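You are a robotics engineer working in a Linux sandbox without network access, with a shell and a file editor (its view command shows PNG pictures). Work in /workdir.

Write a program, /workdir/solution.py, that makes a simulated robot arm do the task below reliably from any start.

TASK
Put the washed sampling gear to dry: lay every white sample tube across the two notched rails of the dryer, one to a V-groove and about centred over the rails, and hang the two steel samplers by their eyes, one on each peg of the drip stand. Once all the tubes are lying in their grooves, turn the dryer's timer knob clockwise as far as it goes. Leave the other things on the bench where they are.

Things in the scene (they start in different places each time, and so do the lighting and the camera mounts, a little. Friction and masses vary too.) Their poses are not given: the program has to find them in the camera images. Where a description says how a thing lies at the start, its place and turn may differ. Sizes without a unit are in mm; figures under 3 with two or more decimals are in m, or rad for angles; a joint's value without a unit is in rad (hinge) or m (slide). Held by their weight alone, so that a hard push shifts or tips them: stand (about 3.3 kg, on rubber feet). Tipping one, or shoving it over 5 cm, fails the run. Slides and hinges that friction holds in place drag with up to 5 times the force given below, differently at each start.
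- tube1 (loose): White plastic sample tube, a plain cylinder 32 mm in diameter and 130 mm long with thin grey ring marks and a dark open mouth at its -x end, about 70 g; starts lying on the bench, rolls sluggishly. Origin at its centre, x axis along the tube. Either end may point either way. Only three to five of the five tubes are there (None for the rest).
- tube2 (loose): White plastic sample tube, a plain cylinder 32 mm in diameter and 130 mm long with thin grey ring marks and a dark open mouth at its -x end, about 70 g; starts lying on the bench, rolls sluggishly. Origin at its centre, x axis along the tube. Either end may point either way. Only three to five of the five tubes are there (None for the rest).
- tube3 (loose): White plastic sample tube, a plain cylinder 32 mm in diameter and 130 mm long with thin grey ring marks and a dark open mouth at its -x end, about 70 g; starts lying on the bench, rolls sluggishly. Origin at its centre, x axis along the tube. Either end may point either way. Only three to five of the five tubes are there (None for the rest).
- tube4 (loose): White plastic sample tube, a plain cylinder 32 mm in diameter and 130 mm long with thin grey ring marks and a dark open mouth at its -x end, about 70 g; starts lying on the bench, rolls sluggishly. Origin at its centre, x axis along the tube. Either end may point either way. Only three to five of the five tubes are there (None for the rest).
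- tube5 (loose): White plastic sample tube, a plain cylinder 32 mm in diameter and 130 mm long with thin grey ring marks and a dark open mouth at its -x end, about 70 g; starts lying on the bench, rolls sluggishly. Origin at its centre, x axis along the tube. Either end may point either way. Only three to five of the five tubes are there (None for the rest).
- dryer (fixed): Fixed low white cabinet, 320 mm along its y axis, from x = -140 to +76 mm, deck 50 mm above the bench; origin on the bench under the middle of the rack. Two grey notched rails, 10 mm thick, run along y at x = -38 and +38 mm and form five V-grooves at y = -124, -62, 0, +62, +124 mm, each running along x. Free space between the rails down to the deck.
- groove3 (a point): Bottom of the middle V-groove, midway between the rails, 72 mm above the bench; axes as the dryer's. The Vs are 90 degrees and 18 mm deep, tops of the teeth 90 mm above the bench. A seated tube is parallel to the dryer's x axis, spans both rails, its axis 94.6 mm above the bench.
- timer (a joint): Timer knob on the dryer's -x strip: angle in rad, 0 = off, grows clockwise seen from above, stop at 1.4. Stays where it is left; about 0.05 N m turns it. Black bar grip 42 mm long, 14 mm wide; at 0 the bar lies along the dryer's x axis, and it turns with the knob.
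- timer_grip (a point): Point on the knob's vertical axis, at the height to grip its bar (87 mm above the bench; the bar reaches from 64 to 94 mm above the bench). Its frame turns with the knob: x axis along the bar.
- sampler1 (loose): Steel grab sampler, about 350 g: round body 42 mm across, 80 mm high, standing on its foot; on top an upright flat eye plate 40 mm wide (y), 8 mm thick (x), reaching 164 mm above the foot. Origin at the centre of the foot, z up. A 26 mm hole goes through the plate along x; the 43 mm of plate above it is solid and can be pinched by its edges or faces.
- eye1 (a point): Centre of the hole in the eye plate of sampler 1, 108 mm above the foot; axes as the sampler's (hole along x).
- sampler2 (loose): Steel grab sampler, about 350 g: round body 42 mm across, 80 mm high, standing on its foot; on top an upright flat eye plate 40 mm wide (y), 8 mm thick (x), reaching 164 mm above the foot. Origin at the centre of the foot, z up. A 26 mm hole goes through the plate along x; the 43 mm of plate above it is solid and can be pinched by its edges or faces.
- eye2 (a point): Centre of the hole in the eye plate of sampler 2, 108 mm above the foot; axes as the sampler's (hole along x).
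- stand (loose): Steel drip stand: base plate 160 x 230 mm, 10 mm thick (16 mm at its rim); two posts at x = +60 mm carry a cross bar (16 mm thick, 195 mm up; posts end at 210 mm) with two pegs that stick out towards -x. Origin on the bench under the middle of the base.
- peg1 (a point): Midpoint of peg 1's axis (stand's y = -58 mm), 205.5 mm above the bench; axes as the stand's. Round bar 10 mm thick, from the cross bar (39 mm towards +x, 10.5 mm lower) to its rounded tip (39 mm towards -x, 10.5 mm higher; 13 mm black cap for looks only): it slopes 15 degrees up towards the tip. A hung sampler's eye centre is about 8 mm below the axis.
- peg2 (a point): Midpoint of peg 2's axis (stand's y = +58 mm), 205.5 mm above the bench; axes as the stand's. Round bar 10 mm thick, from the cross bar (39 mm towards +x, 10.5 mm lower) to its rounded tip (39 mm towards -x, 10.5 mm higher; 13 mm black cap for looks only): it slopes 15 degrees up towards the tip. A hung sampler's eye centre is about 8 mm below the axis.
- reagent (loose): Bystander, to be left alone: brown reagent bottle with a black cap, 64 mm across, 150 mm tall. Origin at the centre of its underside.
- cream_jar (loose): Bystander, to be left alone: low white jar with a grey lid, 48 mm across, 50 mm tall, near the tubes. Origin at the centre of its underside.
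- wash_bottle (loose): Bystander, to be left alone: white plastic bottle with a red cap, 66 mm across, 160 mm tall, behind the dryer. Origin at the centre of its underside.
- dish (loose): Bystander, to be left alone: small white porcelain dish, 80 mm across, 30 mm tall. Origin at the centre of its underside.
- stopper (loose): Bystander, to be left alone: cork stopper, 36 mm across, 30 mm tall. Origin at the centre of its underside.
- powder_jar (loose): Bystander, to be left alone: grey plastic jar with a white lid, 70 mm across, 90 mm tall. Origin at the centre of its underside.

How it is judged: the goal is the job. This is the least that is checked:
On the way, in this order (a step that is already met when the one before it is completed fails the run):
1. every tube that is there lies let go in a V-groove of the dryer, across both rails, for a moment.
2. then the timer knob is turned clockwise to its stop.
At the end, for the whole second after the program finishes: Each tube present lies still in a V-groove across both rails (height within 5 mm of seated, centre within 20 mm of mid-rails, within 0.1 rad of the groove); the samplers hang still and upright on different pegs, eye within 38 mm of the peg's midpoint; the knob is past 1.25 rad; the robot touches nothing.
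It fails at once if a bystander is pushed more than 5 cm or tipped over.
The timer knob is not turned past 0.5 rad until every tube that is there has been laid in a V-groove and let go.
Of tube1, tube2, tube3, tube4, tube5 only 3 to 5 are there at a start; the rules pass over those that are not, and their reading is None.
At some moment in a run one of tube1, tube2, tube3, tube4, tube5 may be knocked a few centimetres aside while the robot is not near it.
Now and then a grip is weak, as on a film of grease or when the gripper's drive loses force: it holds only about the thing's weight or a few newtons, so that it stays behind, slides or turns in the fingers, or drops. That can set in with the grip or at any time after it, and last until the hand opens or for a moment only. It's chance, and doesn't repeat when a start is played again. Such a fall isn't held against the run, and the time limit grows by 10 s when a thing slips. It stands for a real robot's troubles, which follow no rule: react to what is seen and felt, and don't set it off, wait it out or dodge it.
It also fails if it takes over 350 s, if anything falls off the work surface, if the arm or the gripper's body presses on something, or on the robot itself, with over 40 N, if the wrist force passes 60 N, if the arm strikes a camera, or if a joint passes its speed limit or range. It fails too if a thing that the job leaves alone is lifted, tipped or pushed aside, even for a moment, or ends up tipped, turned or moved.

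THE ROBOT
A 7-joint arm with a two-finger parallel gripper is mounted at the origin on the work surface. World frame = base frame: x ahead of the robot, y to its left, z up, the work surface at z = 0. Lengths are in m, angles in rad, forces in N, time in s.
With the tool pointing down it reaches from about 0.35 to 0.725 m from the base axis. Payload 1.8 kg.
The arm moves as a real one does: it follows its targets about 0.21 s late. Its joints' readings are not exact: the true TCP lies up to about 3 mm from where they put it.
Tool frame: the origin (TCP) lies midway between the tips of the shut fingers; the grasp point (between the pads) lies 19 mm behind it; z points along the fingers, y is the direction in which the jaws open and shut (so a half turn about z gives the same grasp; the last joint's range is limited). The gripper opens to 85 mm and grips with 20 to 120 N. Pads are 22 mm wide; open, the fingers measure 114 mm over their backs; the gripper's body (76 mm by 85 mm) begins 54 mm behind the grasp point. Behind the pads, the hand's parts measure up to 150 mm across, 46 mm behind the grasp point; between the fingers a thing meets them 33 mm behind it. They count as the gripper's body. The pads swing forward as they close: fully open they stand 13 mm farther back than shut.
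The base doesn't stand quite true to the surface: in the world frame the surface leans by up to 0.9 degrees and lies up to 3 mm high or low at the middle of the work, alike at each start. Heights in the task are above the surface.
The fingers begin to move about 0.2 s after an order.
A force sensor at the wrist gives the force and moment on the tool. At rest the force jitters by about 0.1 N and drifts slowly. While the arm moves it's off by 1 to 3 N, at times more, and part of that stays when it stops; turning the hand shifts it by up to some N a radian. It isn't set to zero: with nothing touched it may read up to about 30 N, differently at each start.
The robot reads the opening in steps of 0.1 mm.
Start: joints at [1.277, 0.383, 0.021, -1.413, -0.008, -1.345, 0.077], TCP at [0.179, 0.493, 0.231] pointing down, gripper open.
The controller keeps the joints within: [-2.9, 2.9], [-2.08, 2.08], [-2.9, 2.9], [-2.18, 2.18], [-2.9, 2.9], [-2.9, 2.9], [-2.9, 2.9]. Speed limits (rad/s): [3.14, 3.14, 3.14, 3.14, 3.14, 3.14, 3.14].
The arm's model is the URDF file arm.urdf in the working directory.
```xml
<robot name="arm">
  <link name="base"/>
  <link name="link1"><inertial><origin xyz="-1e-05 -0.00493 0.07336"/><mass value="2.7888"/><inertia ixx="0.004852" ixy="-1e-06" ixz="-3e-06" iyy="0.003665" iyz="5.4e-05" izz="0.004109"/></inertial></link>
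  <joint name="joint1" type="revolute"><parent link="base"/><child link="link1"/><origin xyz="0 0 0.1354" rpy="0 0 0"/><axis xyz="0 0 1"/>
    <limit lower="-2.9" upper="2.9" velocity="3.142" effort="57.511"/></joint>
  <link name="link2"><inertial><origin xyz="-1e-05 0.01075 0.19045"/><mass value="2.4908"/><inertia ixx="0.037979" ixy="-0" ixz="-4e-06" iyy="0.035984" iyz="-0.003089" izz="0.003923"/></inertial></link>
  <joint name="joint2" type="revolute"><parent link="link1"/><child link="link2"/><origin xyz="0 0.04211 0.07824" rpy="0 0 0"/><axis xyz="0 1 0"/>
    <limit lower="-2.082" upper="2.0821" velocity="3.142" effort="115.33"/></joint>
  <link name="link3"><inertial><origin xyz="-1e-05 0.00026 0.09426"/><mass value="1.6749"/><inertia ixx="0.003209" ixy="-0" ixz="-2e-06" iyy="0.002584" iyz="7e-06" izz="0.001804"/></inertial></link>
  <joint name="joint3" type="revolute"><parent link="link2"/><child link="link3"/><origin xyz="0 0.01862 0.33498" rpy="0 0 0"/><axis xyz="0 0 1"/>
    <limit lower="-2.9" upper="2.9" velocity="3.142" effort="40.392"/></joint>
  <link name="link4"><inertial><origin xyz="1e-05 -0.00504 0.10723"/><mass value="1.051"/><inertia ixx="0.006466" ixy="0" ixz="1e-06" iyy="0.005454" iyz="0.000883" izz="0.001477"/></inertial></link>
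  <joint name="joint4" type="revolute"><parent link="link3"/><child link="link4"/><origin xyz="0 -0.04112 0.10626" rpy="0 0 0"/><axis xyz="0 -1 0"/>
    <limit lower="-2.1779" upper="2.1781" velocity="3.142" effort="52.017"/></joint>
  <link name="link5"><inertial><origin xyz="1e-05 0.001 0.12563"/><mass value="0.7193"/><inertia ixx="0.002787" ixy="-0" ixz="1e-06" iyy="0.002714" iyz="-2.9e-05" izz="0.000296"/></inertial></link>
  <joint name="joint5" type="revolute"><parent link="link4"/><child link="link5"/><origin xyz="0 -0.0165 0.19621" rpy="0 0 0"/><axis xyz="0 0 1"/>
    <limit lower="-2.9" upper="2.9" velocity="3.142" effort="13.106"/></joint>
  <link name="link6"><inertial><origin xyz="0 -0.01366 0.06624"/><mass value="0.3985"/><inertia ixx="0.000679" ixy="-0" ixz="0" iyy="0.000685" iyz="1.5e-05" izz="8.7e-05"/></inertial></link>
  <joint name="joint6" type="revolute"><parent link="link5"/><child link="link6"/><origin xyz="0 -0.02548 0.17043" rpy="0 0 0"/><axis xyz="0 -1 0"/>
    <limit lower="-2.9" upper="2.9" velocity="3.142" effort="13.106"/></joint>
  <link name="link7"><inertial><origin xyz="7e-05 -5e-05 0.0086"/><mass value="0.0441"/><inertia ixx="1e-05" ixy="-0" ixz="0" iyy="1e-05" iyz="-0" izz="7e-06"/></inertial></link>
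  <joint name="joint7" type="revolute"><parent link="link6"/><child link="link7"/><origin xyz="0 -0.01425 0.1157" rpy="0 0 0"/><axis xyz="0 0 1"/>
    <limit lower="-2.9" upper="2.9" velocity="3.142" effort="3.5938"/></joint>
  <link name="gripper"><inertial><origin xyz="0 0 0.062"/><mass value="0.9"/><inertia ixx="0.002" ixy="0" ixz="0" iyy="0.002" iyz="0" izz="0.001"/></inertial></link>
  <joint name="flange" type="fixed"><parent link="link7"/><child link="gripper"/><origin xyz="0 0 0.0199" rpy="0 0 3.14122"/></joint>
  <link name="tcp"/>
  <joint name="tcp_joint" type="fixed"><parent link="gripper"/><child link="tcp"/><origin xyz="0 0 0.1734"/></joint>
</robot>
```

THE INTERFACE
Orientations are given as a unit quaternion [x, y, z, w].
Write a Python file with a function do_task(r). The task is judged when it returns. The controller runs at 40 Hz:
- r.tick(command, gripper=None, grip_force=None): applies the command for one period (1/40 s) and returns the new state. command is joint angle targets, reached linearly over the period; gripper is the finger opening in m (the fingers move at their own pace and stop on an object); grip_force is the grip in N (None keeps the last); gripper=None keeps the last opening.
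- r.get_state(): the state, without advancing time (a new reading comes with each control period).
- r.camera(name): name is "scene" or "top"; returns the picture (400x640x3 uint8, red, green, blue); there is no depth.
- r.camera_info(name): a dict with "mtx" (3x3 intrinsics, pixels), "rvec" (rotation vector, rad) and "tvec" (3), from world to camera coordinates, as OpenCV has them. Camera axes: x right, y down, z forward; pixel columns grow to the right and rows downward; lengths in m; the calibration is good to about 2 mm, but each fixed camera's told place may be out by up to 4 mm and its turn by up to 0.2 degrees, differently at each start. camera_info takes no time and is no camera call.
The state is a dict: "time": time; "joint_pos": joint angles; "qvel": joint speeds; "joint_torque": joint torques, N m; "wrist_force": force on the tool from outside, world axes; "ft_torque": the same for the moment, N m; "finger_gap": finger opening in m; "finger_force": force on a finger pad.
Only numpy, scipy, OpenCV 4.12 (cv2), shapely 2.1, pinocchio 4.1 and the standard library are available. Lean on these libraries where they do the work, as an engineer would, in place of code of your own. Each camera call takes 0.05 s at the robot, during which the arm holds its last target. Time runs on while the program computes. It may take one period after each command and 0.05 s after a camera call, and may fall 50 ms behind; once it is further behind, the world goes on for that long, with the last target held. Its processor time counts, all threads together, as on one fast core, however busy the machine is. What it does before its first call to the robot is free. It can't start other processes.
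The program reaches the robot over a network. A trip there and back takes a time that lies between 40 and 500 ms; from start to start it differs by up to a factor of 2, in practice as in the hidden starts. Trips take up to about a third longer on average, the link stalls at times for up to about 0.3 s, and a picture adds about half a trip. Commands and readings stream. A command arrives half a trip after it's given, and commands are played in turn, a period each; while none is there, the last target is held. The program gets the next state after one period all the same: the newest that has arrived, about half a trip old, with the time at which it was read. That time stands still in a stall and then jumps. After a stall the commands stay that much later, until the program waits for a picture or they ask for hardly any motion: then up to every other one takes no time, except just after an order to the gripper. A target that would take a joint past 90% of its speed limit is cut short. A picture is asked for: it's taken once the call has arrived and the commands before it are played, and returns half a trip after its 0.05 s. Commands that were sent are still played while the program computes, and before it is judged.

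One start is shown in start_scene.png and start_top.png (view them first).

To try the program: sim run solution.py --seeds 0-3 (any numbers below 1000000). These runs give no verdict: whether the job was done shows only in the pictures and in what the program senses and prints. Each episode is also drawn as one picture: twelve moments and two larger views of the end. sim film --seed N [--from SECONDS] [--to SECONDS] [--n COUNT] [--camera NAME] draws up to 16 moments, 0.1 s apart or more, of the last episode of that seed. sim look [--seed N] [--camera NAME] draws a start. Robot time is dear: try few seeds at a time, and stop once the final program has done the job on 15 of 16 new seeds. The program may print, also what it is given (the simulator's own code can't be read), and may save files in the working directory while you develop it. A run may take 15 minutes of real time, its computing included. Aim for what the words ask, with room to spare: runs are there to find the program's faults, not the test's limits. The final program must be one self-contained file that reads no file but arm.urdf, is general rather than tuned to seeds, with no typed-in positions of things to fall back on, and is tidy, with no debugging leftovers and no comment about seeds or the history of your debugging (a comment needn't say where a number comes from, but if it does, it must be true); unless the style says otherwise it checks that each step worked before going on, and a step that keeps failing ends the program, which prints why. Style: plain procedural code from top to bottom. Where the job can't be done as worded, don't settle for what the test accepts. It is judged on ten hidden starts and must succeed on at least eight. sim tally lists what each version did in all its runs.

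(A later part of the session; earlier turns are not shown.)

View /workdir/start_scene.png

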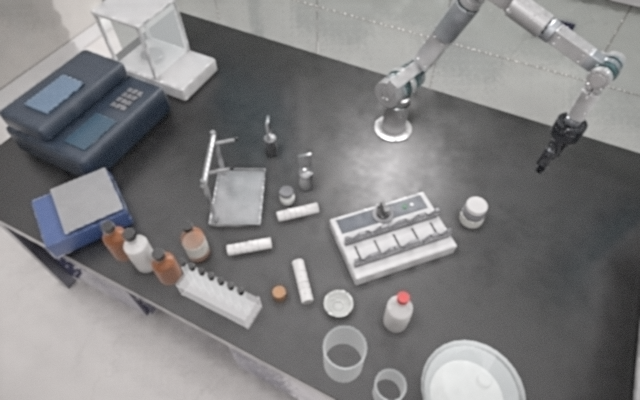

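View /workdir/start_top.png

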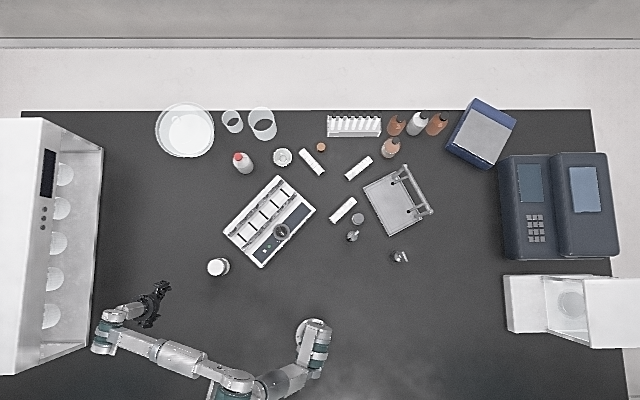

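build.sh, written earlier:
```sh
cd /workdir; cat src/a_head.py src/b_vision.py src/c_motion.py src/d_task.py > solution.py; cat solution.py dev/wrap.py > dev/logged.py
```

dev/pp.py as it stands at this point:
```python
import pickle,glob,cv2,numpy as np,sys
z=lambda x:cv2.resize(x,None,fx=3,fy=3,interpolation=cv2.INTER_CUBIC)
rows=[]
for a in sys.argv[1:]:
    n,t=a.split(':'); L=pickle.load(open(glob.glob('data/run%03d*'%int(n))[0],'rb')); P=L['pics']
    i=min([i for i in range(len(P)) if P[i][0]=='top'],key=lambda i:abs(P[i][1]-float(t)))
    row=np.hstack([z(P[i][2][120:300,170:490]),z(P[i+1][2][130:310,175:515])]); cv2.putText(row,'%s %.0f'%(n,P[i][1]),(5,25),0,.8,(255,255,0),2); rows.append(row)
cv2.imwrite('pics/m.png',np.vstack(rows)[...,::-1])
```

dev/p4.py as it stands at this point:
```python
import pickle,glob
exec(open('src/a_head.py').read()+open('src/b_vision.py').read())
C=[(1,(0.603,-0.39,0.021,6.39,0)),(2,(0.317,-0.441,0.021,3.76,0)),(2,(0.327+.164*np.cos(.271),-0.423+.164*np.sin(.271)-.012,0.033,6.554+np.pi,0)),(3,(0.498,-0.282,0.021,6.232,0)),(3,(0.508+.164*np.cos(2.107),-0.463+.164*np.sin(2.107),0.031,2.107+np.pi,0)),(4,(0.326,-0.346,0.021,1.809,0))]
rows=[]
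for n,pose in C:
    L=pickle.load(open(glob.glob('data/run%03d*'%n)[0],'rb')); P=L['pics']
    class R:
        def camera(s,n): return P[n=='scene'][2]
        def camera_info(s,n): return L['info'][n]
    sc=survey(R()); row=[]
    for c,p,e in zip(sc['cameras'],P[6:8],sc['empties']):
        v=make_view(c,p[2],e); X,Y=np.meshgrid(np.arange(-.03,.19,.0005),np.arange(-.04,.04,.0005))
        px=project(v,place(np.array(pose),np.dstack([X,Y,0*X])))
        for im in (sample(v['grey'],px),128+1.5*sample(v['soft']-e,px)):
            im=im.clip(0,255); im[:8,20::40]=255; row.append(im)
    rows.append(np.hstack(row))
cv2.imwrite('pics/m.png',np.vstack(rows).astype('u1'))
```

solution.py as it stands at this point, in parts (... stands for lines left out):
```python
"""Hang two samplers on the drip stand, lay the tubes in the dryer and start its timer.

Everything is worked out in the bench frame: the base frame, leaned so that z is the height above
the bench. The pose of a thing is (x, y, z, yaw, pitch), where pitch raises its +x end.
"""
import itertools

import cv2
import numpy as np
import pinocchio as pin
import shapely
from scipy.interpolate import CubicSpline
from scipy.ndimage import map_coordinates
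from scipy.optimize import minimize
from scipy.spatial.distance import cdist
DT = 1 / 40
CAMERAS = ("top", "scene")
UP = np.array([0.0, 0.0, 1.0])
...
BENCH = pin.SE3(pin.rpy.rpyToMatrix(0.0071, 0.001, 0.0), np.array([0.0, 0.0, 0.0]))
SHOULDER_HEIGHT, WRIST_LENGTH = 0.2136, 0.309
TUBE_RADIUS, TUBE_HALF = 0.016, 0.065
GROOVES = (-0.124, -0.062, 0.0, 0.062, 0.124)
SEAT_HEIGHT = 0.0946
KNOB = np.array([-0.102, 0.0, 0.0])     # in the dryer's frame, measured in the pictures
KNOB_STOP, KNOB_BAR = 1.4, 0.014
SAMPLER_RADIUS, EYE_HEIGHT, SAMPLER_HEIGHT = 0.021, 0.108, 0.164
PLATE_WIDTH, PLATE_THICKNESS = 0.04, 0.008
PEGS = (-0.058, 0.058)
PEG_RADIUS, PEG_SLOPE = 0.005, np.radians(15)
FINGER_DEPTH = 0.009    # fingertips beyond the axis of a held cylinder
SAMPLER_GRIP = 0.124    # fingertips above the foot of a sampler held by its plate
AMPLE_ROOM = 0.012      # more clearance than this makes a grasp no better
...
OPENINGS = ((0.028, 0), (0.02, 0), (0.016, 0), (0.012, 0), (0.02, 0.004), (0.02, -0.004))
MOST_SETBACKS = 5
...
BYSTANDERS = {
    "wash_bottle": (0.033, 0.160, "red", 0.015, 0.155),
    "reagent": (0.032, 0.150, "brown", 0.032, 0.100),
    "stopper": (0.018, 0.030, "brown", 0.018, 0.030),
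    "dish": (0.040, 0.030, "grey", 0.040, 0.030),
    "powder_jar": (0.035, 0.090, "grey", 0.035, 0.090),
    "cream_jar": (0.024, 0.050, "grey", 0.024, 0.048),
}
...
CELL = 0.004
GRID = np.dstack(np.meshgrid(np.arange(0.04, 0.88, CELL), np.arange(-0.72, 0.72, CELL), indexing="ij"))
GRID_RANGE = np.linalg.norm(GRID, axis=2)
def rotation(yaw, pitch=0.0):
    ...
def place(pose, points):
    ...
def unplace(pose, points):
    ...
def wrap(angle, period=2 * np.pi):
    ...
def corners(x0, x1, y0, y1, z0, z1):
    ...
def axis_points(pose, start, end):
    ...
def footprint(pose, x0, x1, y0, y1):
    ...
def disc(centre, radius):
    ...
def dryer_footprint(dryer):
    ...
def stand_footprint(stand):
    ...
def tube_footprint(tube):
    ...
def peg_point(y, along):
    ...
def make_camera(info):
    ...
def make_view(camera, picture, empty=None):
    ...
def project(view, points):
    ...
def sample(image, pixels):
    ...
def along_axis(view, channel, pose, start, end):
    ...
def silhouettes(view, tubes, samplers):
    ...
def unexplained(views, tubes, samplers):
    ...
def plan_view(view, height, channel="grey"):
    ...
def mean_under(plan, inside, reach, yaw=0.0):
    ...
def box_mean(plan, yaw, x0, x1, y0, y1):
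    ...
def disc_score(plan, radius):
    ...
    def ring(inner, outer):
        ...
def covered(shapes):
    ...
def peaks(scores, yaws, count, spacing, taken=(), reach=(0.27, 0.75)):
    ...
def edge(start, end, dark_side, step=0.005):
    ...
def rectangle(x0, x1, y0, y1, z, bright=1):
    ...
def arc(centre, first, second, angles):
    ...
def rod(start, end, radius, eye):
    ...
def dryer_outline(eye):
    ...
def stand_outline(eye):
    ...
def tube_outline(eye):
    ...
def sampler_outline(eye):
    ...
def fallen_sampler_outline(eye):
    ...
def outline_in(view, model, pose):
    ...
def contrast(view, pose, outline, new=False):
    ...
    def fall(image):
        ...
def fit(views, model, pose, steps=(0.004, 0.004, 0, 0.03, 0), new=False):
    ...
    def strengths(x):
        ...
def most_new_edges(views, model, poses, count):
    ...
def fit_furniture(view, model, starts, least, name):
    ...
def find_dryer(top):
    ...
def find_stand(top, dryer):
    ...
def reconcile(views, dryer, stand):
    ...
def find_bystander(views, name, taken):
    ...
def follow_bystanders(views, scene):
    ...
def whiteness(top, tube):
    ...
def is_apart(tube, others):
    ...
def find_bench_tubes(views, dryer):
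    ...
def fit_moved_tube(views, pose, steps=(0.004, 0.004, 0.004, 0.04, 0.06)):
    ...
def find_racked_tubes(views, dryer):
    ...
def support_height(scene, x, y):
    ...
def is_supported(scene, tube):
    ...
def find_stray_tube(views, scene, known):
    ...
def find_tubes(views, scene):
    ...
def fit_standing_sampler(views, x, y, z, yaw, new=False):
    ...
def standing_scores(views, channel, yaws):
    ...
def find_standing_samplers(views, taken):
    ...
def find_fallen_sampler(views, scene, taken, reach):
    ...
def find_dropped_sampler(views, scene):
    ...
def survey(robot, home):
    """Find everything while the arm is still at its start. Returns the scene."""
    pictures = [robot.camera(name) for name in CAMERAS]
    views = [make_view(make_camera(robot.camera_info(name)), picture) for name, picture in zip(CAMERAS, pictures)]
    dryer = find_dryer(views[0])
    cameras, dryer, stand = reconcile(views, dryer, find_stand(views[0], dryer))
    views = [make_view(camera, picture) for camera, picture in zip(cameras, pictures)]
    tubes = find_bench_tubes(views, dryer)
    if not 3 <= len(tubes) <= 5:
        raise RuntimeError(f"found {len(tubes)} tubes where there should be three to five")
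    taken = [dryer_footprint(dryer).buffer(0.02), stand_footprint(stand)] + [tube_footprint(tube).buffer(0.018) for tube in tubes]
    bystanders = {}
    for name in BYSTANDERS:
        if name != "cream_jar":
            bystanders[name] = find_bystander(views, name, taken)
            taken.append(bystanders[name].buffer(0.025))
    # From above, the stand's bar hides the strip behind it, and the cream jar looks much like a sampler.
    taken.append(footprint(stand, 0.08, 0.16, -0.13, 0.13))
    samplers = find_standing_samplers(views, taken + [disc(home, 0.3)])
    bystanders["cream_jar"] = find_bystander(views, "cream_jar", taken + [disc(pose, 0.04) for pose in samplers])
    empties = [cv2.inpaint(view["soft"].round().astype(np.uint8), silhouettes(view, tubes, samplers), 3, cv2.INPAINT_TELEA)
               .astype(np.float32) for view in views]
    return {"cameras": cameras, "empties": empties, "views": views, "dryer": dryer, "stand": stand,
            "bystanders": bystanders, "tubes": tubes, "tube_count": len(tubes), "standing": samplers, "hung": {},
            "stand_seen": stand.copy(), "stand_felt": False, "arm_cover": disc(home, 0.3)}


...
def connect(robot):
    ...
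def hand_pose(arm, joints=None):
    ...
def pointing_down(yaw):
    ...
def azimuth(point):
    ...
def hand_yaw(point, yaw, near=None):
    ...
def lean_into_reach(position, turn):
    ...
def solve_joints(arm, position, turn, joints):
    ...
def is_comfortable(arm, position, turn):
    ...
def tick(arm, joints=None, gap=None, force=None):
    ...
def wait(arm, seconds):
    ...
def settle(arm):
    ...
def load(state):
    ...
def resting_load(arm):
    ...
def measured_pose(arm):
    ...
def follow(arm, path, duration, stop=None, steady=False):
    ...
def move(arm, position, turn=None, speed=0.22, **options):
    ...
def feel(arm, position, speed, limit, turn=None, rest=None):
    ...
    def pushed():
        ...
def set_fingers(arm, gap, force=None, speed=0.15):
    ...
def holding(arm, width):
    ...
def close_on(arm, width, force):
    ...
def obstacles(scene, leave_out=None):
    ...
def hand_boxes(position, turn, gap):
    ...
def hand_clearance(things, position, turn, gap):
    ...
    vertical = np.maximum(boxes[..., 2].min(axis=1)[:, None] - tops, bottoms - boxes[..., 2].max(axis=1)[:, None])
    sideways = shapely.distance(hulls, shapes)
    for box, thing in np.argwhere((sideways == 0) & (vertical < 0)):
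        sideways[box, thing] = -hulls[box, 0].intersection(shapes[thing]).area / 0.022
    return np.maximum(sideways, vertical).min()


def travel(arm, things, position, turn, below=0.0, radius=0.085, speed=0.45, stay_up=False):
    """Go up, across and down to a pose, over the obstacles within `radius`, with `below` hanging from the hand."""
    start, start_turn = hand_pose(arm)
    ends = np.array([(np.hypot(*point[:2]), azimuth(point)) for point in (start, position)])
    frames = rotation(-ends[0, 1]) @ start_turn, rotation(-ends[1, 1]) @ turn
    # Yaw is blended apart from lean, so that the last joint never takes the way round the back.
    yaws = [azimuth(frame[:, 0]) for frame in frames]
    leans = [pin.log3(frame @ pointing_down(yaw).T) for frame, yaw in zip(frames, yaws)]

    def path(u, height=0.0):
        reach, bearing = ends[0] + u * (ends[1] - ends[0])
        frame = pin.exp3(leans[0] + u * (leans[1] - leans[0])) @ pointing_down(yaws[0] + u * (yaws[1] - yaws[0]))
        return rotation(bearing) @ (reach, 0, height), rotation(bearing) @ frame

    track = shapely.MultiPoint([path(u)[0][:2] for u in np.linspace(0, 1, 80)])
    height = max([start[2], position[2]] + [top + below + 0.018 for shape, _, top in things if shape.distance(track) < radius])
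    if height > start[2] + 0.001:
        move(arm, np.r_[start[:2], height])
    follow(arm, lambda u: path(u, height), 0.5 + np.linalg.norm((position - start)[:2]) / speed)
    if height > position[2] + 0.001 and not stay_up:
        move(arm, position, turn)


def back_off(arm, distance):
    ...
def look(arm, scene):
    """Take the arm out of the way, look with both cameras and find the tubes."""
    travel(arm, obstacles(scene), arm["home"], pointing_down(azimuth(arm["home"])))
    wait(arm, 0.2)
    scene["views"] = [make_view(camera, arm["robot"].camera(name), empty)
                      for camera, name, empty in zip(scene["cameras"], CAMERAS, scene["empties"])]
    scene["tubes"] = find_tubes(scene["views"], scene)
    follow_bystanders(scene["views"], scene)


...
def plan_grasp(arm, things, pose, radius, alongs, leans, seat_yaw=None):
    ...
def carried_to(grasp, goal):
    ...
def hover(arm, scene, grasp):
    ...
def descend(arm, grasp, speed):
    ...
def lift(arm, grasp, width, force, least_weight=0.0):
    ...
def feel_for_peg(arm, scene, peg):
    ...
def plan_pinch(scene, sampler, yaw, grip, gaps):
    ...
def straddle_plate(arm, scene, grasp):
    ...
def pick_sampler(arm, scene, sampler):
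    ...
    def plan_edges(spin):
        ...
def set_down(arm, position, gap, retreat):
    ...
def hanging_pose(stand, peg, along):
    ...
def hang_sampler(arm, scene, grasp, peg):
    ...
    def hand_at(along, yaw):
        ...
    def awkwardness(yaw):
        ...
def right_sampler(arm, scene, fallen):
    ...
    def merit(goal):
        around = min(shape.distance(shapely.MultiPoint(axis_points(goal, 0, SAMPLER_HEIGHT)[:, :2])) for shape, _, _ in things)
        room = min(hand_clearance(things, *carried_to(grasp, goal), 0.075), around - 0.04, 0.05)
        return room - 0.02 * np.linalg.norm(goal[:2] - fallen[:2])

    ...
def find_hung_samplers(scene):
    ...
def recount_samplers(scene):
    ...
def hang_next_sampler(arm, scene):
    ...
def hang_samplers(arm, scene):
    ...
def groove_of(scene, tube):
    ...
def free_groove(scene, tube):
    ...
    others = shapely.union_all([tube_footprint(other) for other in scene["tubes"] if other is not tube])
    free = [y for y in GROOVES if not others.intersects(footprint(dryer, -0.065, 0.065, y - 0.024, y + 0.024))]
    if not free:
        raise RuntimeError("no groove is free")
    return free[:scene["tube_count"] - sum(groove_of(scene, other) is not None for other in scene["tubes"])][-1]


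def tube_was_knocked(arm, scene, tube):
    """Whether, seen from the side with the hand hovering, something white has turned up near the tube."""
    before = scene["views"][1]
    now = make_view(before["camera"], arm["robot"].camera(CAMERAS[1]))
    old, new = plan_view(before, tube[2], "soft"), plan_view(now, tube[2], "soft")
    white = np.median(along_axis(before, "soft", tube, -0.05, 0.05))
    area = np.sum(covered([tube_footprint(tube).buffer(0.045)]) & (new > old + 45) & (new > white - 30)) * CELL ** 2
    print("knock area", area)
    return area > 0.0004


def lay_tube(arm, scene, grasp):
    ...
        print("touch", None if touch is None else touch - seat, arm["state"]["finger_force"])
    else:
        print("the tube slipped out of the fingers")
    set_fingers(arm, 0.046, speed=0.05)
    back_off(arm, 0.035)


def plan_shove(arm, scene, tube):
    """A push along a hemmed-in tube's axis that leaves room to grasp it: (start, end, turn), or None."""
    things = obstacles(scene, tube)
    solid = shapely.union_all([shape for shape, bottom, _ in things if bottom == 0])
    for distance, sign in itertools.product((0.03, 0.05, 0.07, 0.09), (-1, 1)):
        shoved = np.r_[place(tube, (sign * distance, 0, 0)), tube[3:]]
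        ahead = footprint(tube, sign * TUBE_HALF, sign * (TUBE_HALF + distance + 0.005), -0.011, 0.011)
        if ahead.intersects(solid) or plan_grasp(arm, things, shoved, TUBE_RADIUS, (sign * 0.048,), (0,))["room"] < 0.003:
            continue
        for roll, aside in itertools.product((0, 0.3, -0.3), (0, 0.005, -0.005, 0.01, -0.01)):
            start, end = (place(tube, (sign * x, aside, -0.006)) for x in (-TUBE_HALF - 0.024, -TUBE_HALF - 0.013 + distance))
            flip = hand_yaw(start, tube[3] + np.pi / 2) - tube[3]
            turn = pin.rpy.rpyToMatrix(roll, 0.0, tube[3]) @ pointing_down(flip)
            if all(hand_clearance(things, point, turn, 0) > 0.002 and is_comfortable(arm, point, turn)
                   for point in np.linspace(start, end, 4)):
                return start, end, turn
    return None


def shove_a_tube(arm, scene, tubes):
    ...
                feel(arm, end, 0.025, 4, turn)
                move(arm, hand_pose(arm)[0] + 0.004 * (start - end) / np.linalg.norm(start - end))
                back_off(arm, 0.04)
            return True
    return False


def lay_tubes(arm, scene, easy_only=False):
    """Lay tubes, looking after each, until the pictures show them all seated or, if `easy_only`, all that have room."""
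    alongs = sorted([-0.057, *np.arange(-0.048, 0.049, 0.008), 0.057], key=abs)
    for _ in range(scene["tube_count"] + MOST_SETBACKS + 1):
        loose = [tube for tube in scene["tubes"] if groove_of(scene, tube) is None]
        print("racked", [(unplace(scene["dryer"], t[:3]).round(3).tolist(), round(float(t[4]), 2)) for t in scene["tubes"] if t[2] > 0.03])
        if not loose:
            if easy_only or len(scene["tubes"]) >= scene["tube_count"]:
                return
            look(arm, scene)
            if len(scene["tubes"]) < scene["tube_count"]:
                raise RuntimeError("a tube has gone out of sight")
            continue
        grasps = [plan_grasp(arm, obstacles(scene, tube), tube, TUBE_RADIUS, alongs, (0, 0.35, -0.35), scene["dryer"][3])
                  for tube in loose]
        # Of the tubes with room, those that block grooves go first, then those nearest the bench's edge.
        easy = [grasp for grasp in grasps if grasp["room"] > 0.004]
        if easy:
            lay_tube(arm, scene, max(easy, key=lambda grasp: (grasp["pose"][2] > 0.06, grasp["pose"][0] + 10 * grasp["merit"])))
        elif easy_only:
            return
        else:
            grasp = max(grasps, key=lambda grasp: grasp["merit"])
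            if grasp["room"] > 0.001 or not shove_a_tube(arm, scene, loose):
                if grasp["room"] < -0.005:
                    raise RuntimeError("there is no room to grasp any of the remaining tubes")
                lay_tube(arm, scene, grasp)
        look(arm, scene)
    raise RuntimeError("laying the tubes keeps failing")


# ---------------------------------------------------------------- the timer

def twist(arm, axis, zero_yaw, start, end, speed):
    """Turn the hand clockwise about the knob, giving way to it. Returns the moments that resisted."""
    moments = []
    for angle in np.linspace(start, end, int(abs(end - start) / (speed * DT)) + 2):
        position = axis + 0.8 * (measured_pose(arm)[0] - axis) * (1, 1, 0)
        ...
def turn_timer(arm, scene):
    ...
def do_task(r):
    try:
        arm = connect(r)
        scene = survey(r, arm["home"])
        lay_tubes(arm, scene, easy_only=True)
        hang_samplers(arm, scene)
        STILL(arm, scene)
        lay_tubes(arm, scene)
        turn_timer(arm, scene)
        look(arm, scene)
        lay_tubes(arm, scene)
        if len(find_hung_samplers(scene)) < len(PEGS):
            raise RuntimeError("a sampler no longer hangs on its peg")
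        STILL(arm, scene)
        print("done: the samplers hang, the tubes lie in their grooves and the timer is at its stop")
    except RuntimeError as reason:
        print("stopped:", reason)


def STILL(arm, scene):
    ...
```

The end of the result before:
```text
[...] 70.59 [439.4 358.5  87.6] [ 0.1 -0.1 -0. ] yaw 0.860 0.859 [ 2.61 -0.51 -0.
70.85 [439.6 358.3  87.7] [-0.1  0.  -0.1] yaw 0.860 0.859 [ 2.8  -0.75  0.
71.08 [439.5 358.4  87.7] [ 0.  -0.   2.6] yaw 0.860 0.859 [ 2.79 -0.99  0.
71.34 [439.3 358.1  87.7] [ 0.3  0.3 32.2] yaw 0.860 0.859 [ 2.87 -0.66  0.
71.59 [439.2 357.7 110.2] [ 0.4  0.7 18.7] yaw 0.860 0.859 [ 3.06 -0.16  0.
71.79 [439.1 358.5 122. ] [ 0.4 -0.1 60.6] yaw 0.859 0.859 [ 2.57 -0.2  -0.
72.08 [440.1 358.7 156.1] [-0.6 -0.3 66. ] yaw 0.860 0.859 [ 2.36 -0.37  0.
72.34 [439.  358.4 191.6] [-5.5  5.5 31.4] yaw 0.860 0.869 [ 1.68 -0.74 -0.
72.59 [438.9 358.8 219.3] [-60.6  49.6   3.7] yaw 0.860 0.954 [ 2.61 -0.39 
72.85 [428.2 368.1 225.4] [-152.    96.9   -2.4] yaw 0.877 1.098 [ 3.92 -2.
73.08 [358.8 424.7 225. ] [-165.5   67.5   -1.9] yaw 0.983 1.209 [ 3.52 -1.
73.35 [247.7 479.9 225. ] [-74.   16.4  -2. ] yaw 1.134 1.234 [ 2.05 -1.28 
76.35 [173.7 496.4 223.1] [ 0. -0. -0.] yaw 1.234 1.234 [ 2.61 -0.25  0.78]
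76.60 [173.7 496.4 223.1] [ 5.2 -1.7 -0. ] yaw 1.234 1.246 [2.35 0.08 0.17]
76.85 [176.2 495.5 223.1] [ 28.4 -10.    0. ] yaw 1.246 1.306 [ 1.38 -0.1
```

```bash
cd /workdir; export OMP_NUM_THREADS=1; cat > dev/hv.py <<'E'
import pickle,glob,sys,time
exec(open('solution.py').read())
np.set_printoptions(precision=3,suppress=True,linewidth=170,legacy='1.25')
for n in map(int,sys.argv[1:]):
    L=pickle.load(open(glob.glob('data/run%03d*'%n)[0],'rb')); P=L['pics']
    class R:
        def camera(s,n): return P[n=='scene'][2]
        def camera_info(s,n): return L['info'][n]
    sc=survey(R(),np.array([.18,.49,.23])); dryer=sc['dryer']
    notes=[(t,a) for t,a in L['notes'] if a[0]=='tube']
    for t,a in notes:
        i=min(i for i in range(len(P)) if P[i][1]>t+.5); j=max(i for i in range(len(P)) if P[i][1]<=t+.01 and P[i][0]=='top')
        vs=[make_view(c,P[j+k][2],e) for k,(c,e) in enumerate(zip(sc['cameras'],sc['empties']))]
        rk=[round(float(unplace(dryer,r[:3])[1]),2) for r in find_racked_tubes(vs,dryer)]
        v=make_view(sc['cameras'][1],P[i][2],sc['empties'][1]); t0=time.process_time()
        s=[fit([v],tube_outline,np.r_[place(dryer,(0,g,SEAT_HEIGHT)),dryer[3],0],(.003,.002,0,0,0),True)[1][0] for g in GROOVES]
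        t1=time.process_time()-t0
        c=lambda v:contrast(v,a[1],outline_in(v,tube_outline,a[1]),True)
        print(n,round(t),rk,np.round(s),'target',round(c(vs[1])),round(c(v)),round(t1,2))
E
python3 dev/hv.py 5 6 7 8 9 11 12 15
```

```text
5 74 [] [1. 1. 1. 1. 1.] target 59 50 0.05
5 92 [0.0] [ 1.  1. 32.  1.  1.] target 55 47 0.05
6 73 [] [1. 1. 1. 0. 0.] target 49 35 0.04
6 89 [-0.0] [ 0.  2. 26.  1.  0.] target 56 50 0.04
6 109 [-0.06, -0.0] [ 1. 30. 27.  1.  0.] target 54 49 0.05
7 75 [] [1. 1. 1. 1. 1.] target 48 43 0.05
7 93 [0.06] [ 1.  1.  2. 25.  1.] target 48 39 0.05
7 112 [0.0, 0.06] [ 1.  1. 30. 26.  1.] target 42 36 0.05
7 132 [-0.06, 0.0, 0.06] [ 3. 28. 31. 26.  2.] target 53 48 0.05
8 77 [] [0. 1. 0. 0. 0.] target 45 43 0.05
8 94 [0.13] [ 0.  0.  1.  2. 28.] target 27 26 0.06
8 104 [0.13] [ 1.  0.  0.  2. 30.] target 50 43 0.05
8 123 [0.06, 0.12] [ 1.  0.  1. 26. 30.] target 33 30 0.05
8 143 [0.0, 0.06, 0.12] [ 0.  2. 31. 27. 30.] target 46 45 0.05
8 162 [-0.06, 0.0, 0.06, 0.12] [ 1. 27. 32. 27. 29.] target 42 39 0.05
9 3 [] [2. 1. 1. 1. 1.] target 58 41 0.05
9 23 [0.0] [ 2.  3. 18.  1.  1.] target 54 40 0.04
9 41 [-0.06, 0.0] [ 2. 29. 20. 12.  2.] target 23 21 0.06
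9 57 [-0.06, 0.0] [ 2. 29. 27.  1.  1.] target 60 50 0.05
11 3 [] [1. 1. 1. 1. 1.] target 51 35 0.04
11 22 [0.06] [ 1.  1.  2. 22.  1.] target 50 33 0.05
11 41 [0.0, 0.06] [ 0. 13. 30. 23.  1.] target 53 46 0.06
11 66 [-0.06, 0.0, 0.06] [ 2. 25. 32. 23.  1.] target 52 43 0.05
12 2 [] [1. 1. 1. 1. 2.] target 53 43 0.04
12 22 [0.12] [ 2.  2.  1.  2. 25.] target 59 45 0.05
12 40 [0.06, 0.12] [ 1.  1.  9. 23. 26.] target 55 44 0.05
12 59 [-0.0, 0.06, 0.12] [ 1.  2. 26. 24. 26.] target 60 45 0.05
12 77 [-0.06, -0.0, 0.06, 0.12] [ 2. 28. 26. 24. 26.] target 60 49 0.04
15 18 [] [ 0.  0.  2. 19.  1.] target 23 23 0.06
15 55 [] [0. 0. 0. 0. 0.] target 60 55 0.06
15 76 [0.13] [ 0.  0.  0.  2. 30.] target 58 45 0.05
15 98 [0.06, 0.12] [ 0.  0.  2. 21. 31.] target 49 39 0.05
15 135 [0.0, 0.06, 0.12] [ 1.  3. 25. 21. 30.] target 36 35 0.06
```

```bash
cd /workdir; cp -r src src_v3; python3 - <<'E'
import re
def sub(path, old, new, n=1):
    s=open(path).read(); assert s.count(old)>=1,(path,old); open(path,'w').write(s.replace(old,new))
D='src/d_task.py'; V='src/b_vision.py'; M='src/c_motion.py'
s=open(D).read()
a=s.index('def tube_was_knocked'); b=s.index('def plan_shove')
s=s[:a]+'''def is_as_expected(arm, scene, tube):
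    """With the hand hovering over a tube, check from the side that nothing has moved since the last look."""
    before = scene["views"][1]
    now = make_view(before["camera"], arm["robot"].camera(CAMERAS[1]), before["empty"])
    old, new = plan_view(before, tube[2], "soft"), plan_view(now, tube[2], "soft")
    white = np.median(along_axis(before, "soft", tube, -0.05, 0.05))
    turned_white = covered([tube_footprint(tube).buffer(0.045)]) & (new > old + 45) & (new > white - 30)
    if turned_white.sum() * CELL ** 2 > 0.0004:
        return False
    if not scene["laid_since_look"]:
        return True
    outline = outline_in(now, tube_outline, tube)
    seated = [other for other in scene["tubes"] if groove_of(scene, other) is not None]
    return (contrast(now, tube, outline, True) > 0.5 * contrast(before, tube, outline, True)
            and all(fit([now], tube_outline, other, (0.003, 0.002, 0, 0, 0), True)[1][0] > 14 for other in seated))


def lay_tube(arm, scene, grasp):
    """Carry a tube to a free groove. Returns whether all went as expected."""
    tube, dryer = grasp["pose"], scene["dryer"]
    goal = np.r_[place(dryer, (0, free_groove(scene, tube), SEAT_HEIGHT)), dryer[3], 0]
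    hover(arm, scene, grasp)
    if not is_as_expected(arm, scene, tube):
        print("a tube is not where it should be")
        return False
    if not (descend(arm, grasp, 0.025) and lift(arm, grasp, 2 * TUBE_RADIUS, 40)):
        return False
    seat, turn = min((carried_to(grasp, goal + (0, 0, 0, flip, 0)) for flip in (0, np.pi)),
                     key=lambda pose: abs(wrap(azimuth(pose[1][:, 0]) - azimuth(pose[0]))))
    # Fingers that hold the tube near an end come down over a rail, so they let go higher.
    seat += (0.002 if abs(grasp["along"]) < 0.017 else 0.008) * UP
    travel(arm, obstacles(scene, tube), seat + 0.016 * UP, turn, 0.01, 0.08 + abs(grasp["along"]), 0.3)
    settle(arm)
    laid = holding(arm, 2 * TUBE_RADIUS)
    if laid:
        touch = feel(arm, seat, 0.014, 2.5)
        laid = touch is None or touch[2] < seat[2] + 0.004
    else:
        print("the tube slipped out of the fingers")
    set_fingers(arm, 0.046, speed=0.05)
    back_off(arm, 0.035)
    if laid:
        tube[:], scene["laid_since_look"] = goal, True
    return laid


'''+s[b:]
a=s.index('def lay_tubes'); b=s.index('# ---------------------------------------------------------------- the timer')
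s=s[:a]+'''def plan_tube_grasps(arm, scene):
    """A grasp for each tube that is not seated."""
    grasps = []
    for tube in scene["tubes"]:
        if groove_of(scene, tube) is None:
            # The ends of a tube that is off the bench are not located well enough to grasp it there.
            ends = [-0.057, 0.057] if tube[2] < 0.03 else []
            alongs = sorted([*np.arange(-0.048, 0.049, 0.008), *ends], key=abs)
            grasps.append(plan_grasp(arm, obstacles(scene, tube), tube, TUBE_RADIUS, alongs, (0, 0.35, -0.35), scene["dryer"][3]))
    return grasps


def most_urgent(scene, grasps):
    """Of the grasps with room, if any: first tubes that block grooves, then those that could roll off the bench."""
    stops = shapely.union_all([dryer_footprint(scene["dryer"]), stand_footprint(scene["stand"])]
                              + [disc(sampler, SAMPLER_RADIUS) for sampler in scene["standing"]])

    def urgency(grasp):
        tube = grasp["pose"]
        open_sides = sum(not stops.intersects(footprint(tube, -0.04, 0.04, 0, run)) for run in (-0.4, 0.4))
        return tube[2] > 0.06, 0.2 * open_sides + tube[0] + 10 * grasp["merit"]

    return max((grasp for grasp in grasps if grasp["room"] > 0.004), key=urgency, default=None)


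def lay_tubes(arm, scene, easy_only=False):
    """Lay tubes until the pictures show them all seated or, if `easy_only`, all that have room."""
    for _ in range(scene["tube_count"] + MOST_SETBACKS):
        grasps = plan_tube_grasps(arm, scene)
        grasp = most_urgent(scene, grasps)
        if grasp:
            while grasp and lay_tube(arm, scene, grasp):
                grasp = most_urgent(scene, plan_tube_grasps(arm, scene))
        elif easy_only or not grasps and len(scene["tubes"]) >= scene["tube_count"]:
            return
        elif grasps:
            grasp = max(grasps, key=lambda grasp: grasp["merit"])
            if grasp["room"] > 0.001 or not shove_a_tube(arm, scene, [grasp["pose"] for grasp in grasps]):
                if grasp["room"] < -0.005:
                    raise RuntimeError("there is no room to grasp any of the remaining tubes")
                lay_tube(arm, scene, grasp)
        else:
            print("a tube is out of sight")
        look(arm, scene)
    raise RuntimeError("laying the tubes keeps failing")


'''+s[b:]
s=s[:s.index('\n\ndef STILL')]
s=s.replace('        STILL(arm, scene)\n','')
s=re.sub(r'^ *print\("(lift|peg shift|sampler|spin|edges|seat|fallen|hangs|refit|dropped|knob)",.*\n','',s,flags=re.M)
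open(D,'w').write(s)
sub(D,'''        around = min(shape.distance(shapely.MultiPoint(axis_points(goal, 0, SAMPLER_HEIGHT)[:, :2])) for shape, _, _ in things)
''','''        # It arrives level, so it needs room for its whole length.
        level = footprint(np.r_[goal[:4], 0], -0.06, SAMPLER_HEIGHT, -0.001, 0.001)
        around = min(shape.distance(level) for shape, _, _ in things)
''')
s=open(V).read()
s=re.sub(r'^ *DEBUG.*\n?','',s,flags=re.M).rstrip()+'\n\n\n'
open(V,'w').write(s)
sub(V,'''"hung": {},
            "stand_seen": stand.copy(), "stand_felt": False,''','''"hung": {},
            "laid_since_look": False, "stand_seen": stand.copy(), "stand_felt": False,''')
sub(V,'''    return {"cameras": cameras, "empties": empties, "views": views,''','''    return {"views": [{**view, "empty": empty} for view, empty in zip(views, empties)],''')
sub(M,'''    scene["views"] = [make_view(camera, arm["robot"].camera(name), empty)
                      for camera, name, empty in zip(scene["cameras"], CAMERAS, scene["empties"])]
    scene["tubes"] = find_tubes(scene["views"], scene)
''','''    scene["views"] = [make_view(view["camera"], arm["robot"].camera(name), view["empty"])
                      for view, name in zip(scene["views"], CAMERAS)]
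    scene["tubes"], scene["laid_since_look"] = find_tubes(scene["views"], scene), False
''')
sub(M,', speed=0.45, stay_up=False):',', speed=0.45):')
sub(M,' + 0.001 and not stay_up:',' + 0.001:')
sub('src/a_head.py','Hang two samplers on the drip stand, lay the tubes in the dryer and start its timer.','Lay the tubes in the dryer, hang two samplers on the drip stand and start the dryer\'s timer.')
E
sh dev/build.sh; grep -n "print(\|DEBUG\|cameras\"\|empties\"" solution.py; python3 -m pyflakes solution.py; awk 'length>130' solution.py | wc -l; cat dev/mock.py | head -70
```

```text
87:def footprint(pose, x0, x1, y0, y1):
95:def dryer_footprint(dryer):
96:    return footprint(dryer, -0.14, 0.076, -0.16, 0.16)
99:def stand_footprint(stand):
100:    return footprint(stand, -0.08, 0.08, -0.115, 0.115)
103:def tube_footprint(tube):
104:    return footprint(tube, -TUBE_HALF, TUBE_HALF, -TUBE_RADIUS, TUBE_RADIUS)
350:    starts = peaks(scores, yaws, 5, 0.008, [dryer_footprint(dryer).buffer(0.07)])
385:        scene["bystanders"][name] = find_bystander(views, name, [elsewhere] + [tube_footprint(tube) for tube in scene["tubes"]])
410:    for x, y, yaw in peaks(scores, yaws, 14, 0.036, [dryer_footprint(dryer).buffer(0.012)], (0.2, 0.8)):
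440:    return 0.01 if shapely.contains_xy(stand_footprint(scene["stand"]), x, y) else 0.0
446:    if dryer_footprint(scene["dryer"]).contains(shapely.Point(tube[:2])):
541:    taken, reach = [dryer_footprint(scene["dryer"]).buffer(0.01), scene["arm_cover"]], (0.25, 0.82)
562:    taken = [dryer_footprint(dryer).buffer(0.02), stand_footprint(stand)] + [tube_footprint(tube).buffer(0.018) for tube in tubes]
569:    taken.append(footprint(stand, 0.08, 0.16, -0.13, 0.13))
773:        (dryer_footprint(dryer), 0, 0.05), (disc(place(dryer, KNOB), 0.022), 0, 0.094),
774:        (stand_footprint(stand), 0, 0.01), (stand_footprint(stand).boundary.buffer(0.004), 0, 0.016),
775:        (footprint(stand, 0.052, 0.068, -0.1, 0.1), 0.187, 0.203)]
777:        found.append((footprint(dryer, side * 0.033, side * 0.043, -0.155, 0.155), 0, 0.09))
780:        found.append((footprint(stand, -0.023, 0.06, y - PEG_RADIUS, y + PEG_RADIUS), 0.19, 0.221))
782:            found.append((footprint(stand, 0.0, 0.07, y - SAMPLER_RADIUS, y + SAMPLER_RADIUS), 0.08, 0.254))
787:            found.append((tube_footprint(tube).buffer(-0.004), 0, top))
791:            found.append((footprint(sampler, -0.005, 0.005, -0.02, 0.02), 0, sampler[2] + SAMPLER_HEIGHT))
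903:    print("the fingers landed on something")
914:            print("the fingers did not close on the thing")
921:        print("the grip is weak")
952:    print("could not feel the peg where it was seen")
1001:            print("the fingers missed the sampler's plate")
1048:        print("the sampler slipped out of the fingers")
1052:    print("the sampler's eye did not go over the peg")
1072:        level = footprint(np.r_[goal[:4], 0], -0.06, SAMPLER_HEIGHT, -0.001, 0.001)
1137:            print("the stand has moved")
1143:            print("a sampler has fallen over")
1165:    others = shapely.union_all([tube_footprint(other) for other in scene["tubes"] if other is not tube])
1166:    free = [y for y in GROOVES if not others.intersects(footprint(dryer, -0.065, 0.065, y - 0.024, y + 0.024))]
1178:    turned_white = covered([tube_footprint(tube).buffer(0.045)]) & (new > old + 45) & (new > white - 30)
1195:        print("a tube is not where it should be")
1210:        print("the tube slipped out of the fingers")
1224:        ahead = footprint(tube, sign * TUBE_HALF, sign * (TUBE_HALF + distance + 0.005), -0.011, 0.011)
1242:            print("pushing a hemmed-in tube into the open")
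1268:    stops = shapely.union_all([dryer_footprint(scene["dryer"]), stand_footprint(scene["stand"])]
1273:        open_sides = sum(not stops.intersects(footprint(tube, -0.04, 0.04, 0, run)) for run in (-0.4, 0.4))
1296:            print("a tube is out of sight")
1339:        print("the timer knob did not reach its stop")
1357:        print("done: the samplers hang, the tubes lie in their grooves and the timer is at its stop")
1359:        print("stopped:", reason)
1
import pickle,glob,time
exec(open('solution.py').read())
np.set_printoptions(precision=3,suppress=True,linewidth=170,legacy='1.25')
C=[(1,(0.6,-0.39,0.021,.1,0)),(2,(0.32,-0.438,0.021,3.769,0)),(2,(0.496,-0.408,0.031,3.338,0)),(3,(0.429,-0.324,0.031,5.271,0)),(3,(0.49,-0.282,0.021,6.232,0)),(4,(0.33,-0.354,0.021,1.832,0))]
for n,pose in C:
    L=pickle.load(open(glob.glob('data/run%03d*'%n)[0],'rb')); P=L['pics']
    class R:
        def __init__(s): s.s=dict(L['ticks'][0][3]); s.Q=[]
        def camera(s,n): return P[n=='scene'][2]
        def camera_info(s,n): return L['info'][n]
        def get_state(s): return s.s
        def tick(s,q,gripper=None,grip_force=None):
            s.s=dict(s.s,time=s.s['time']+DT,joint_pos=np.array(q)); s.Q.append(np.array(q))
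            if gripper is not None: s.s['finger_gap']=max(gripper,.041)
            return s.s
    r=R(); arm=connect(r); sc=survey(r,arm['home']); sc['standing']=[]; t=time.process_time()
    try: right_sampler(arm,sc,np.array(pose)); print('end',hand_pose(arm)[0])
    except RuntimeError as e: print('ERR',e)
    if r.Q: Q=np.array(r.Q); print('T',len(Q)/40,'cpu',time.process_time()-t,Q.min(0),Q.max(0),abs(np.diff(Q,axis=0)).max(0)*40)
```

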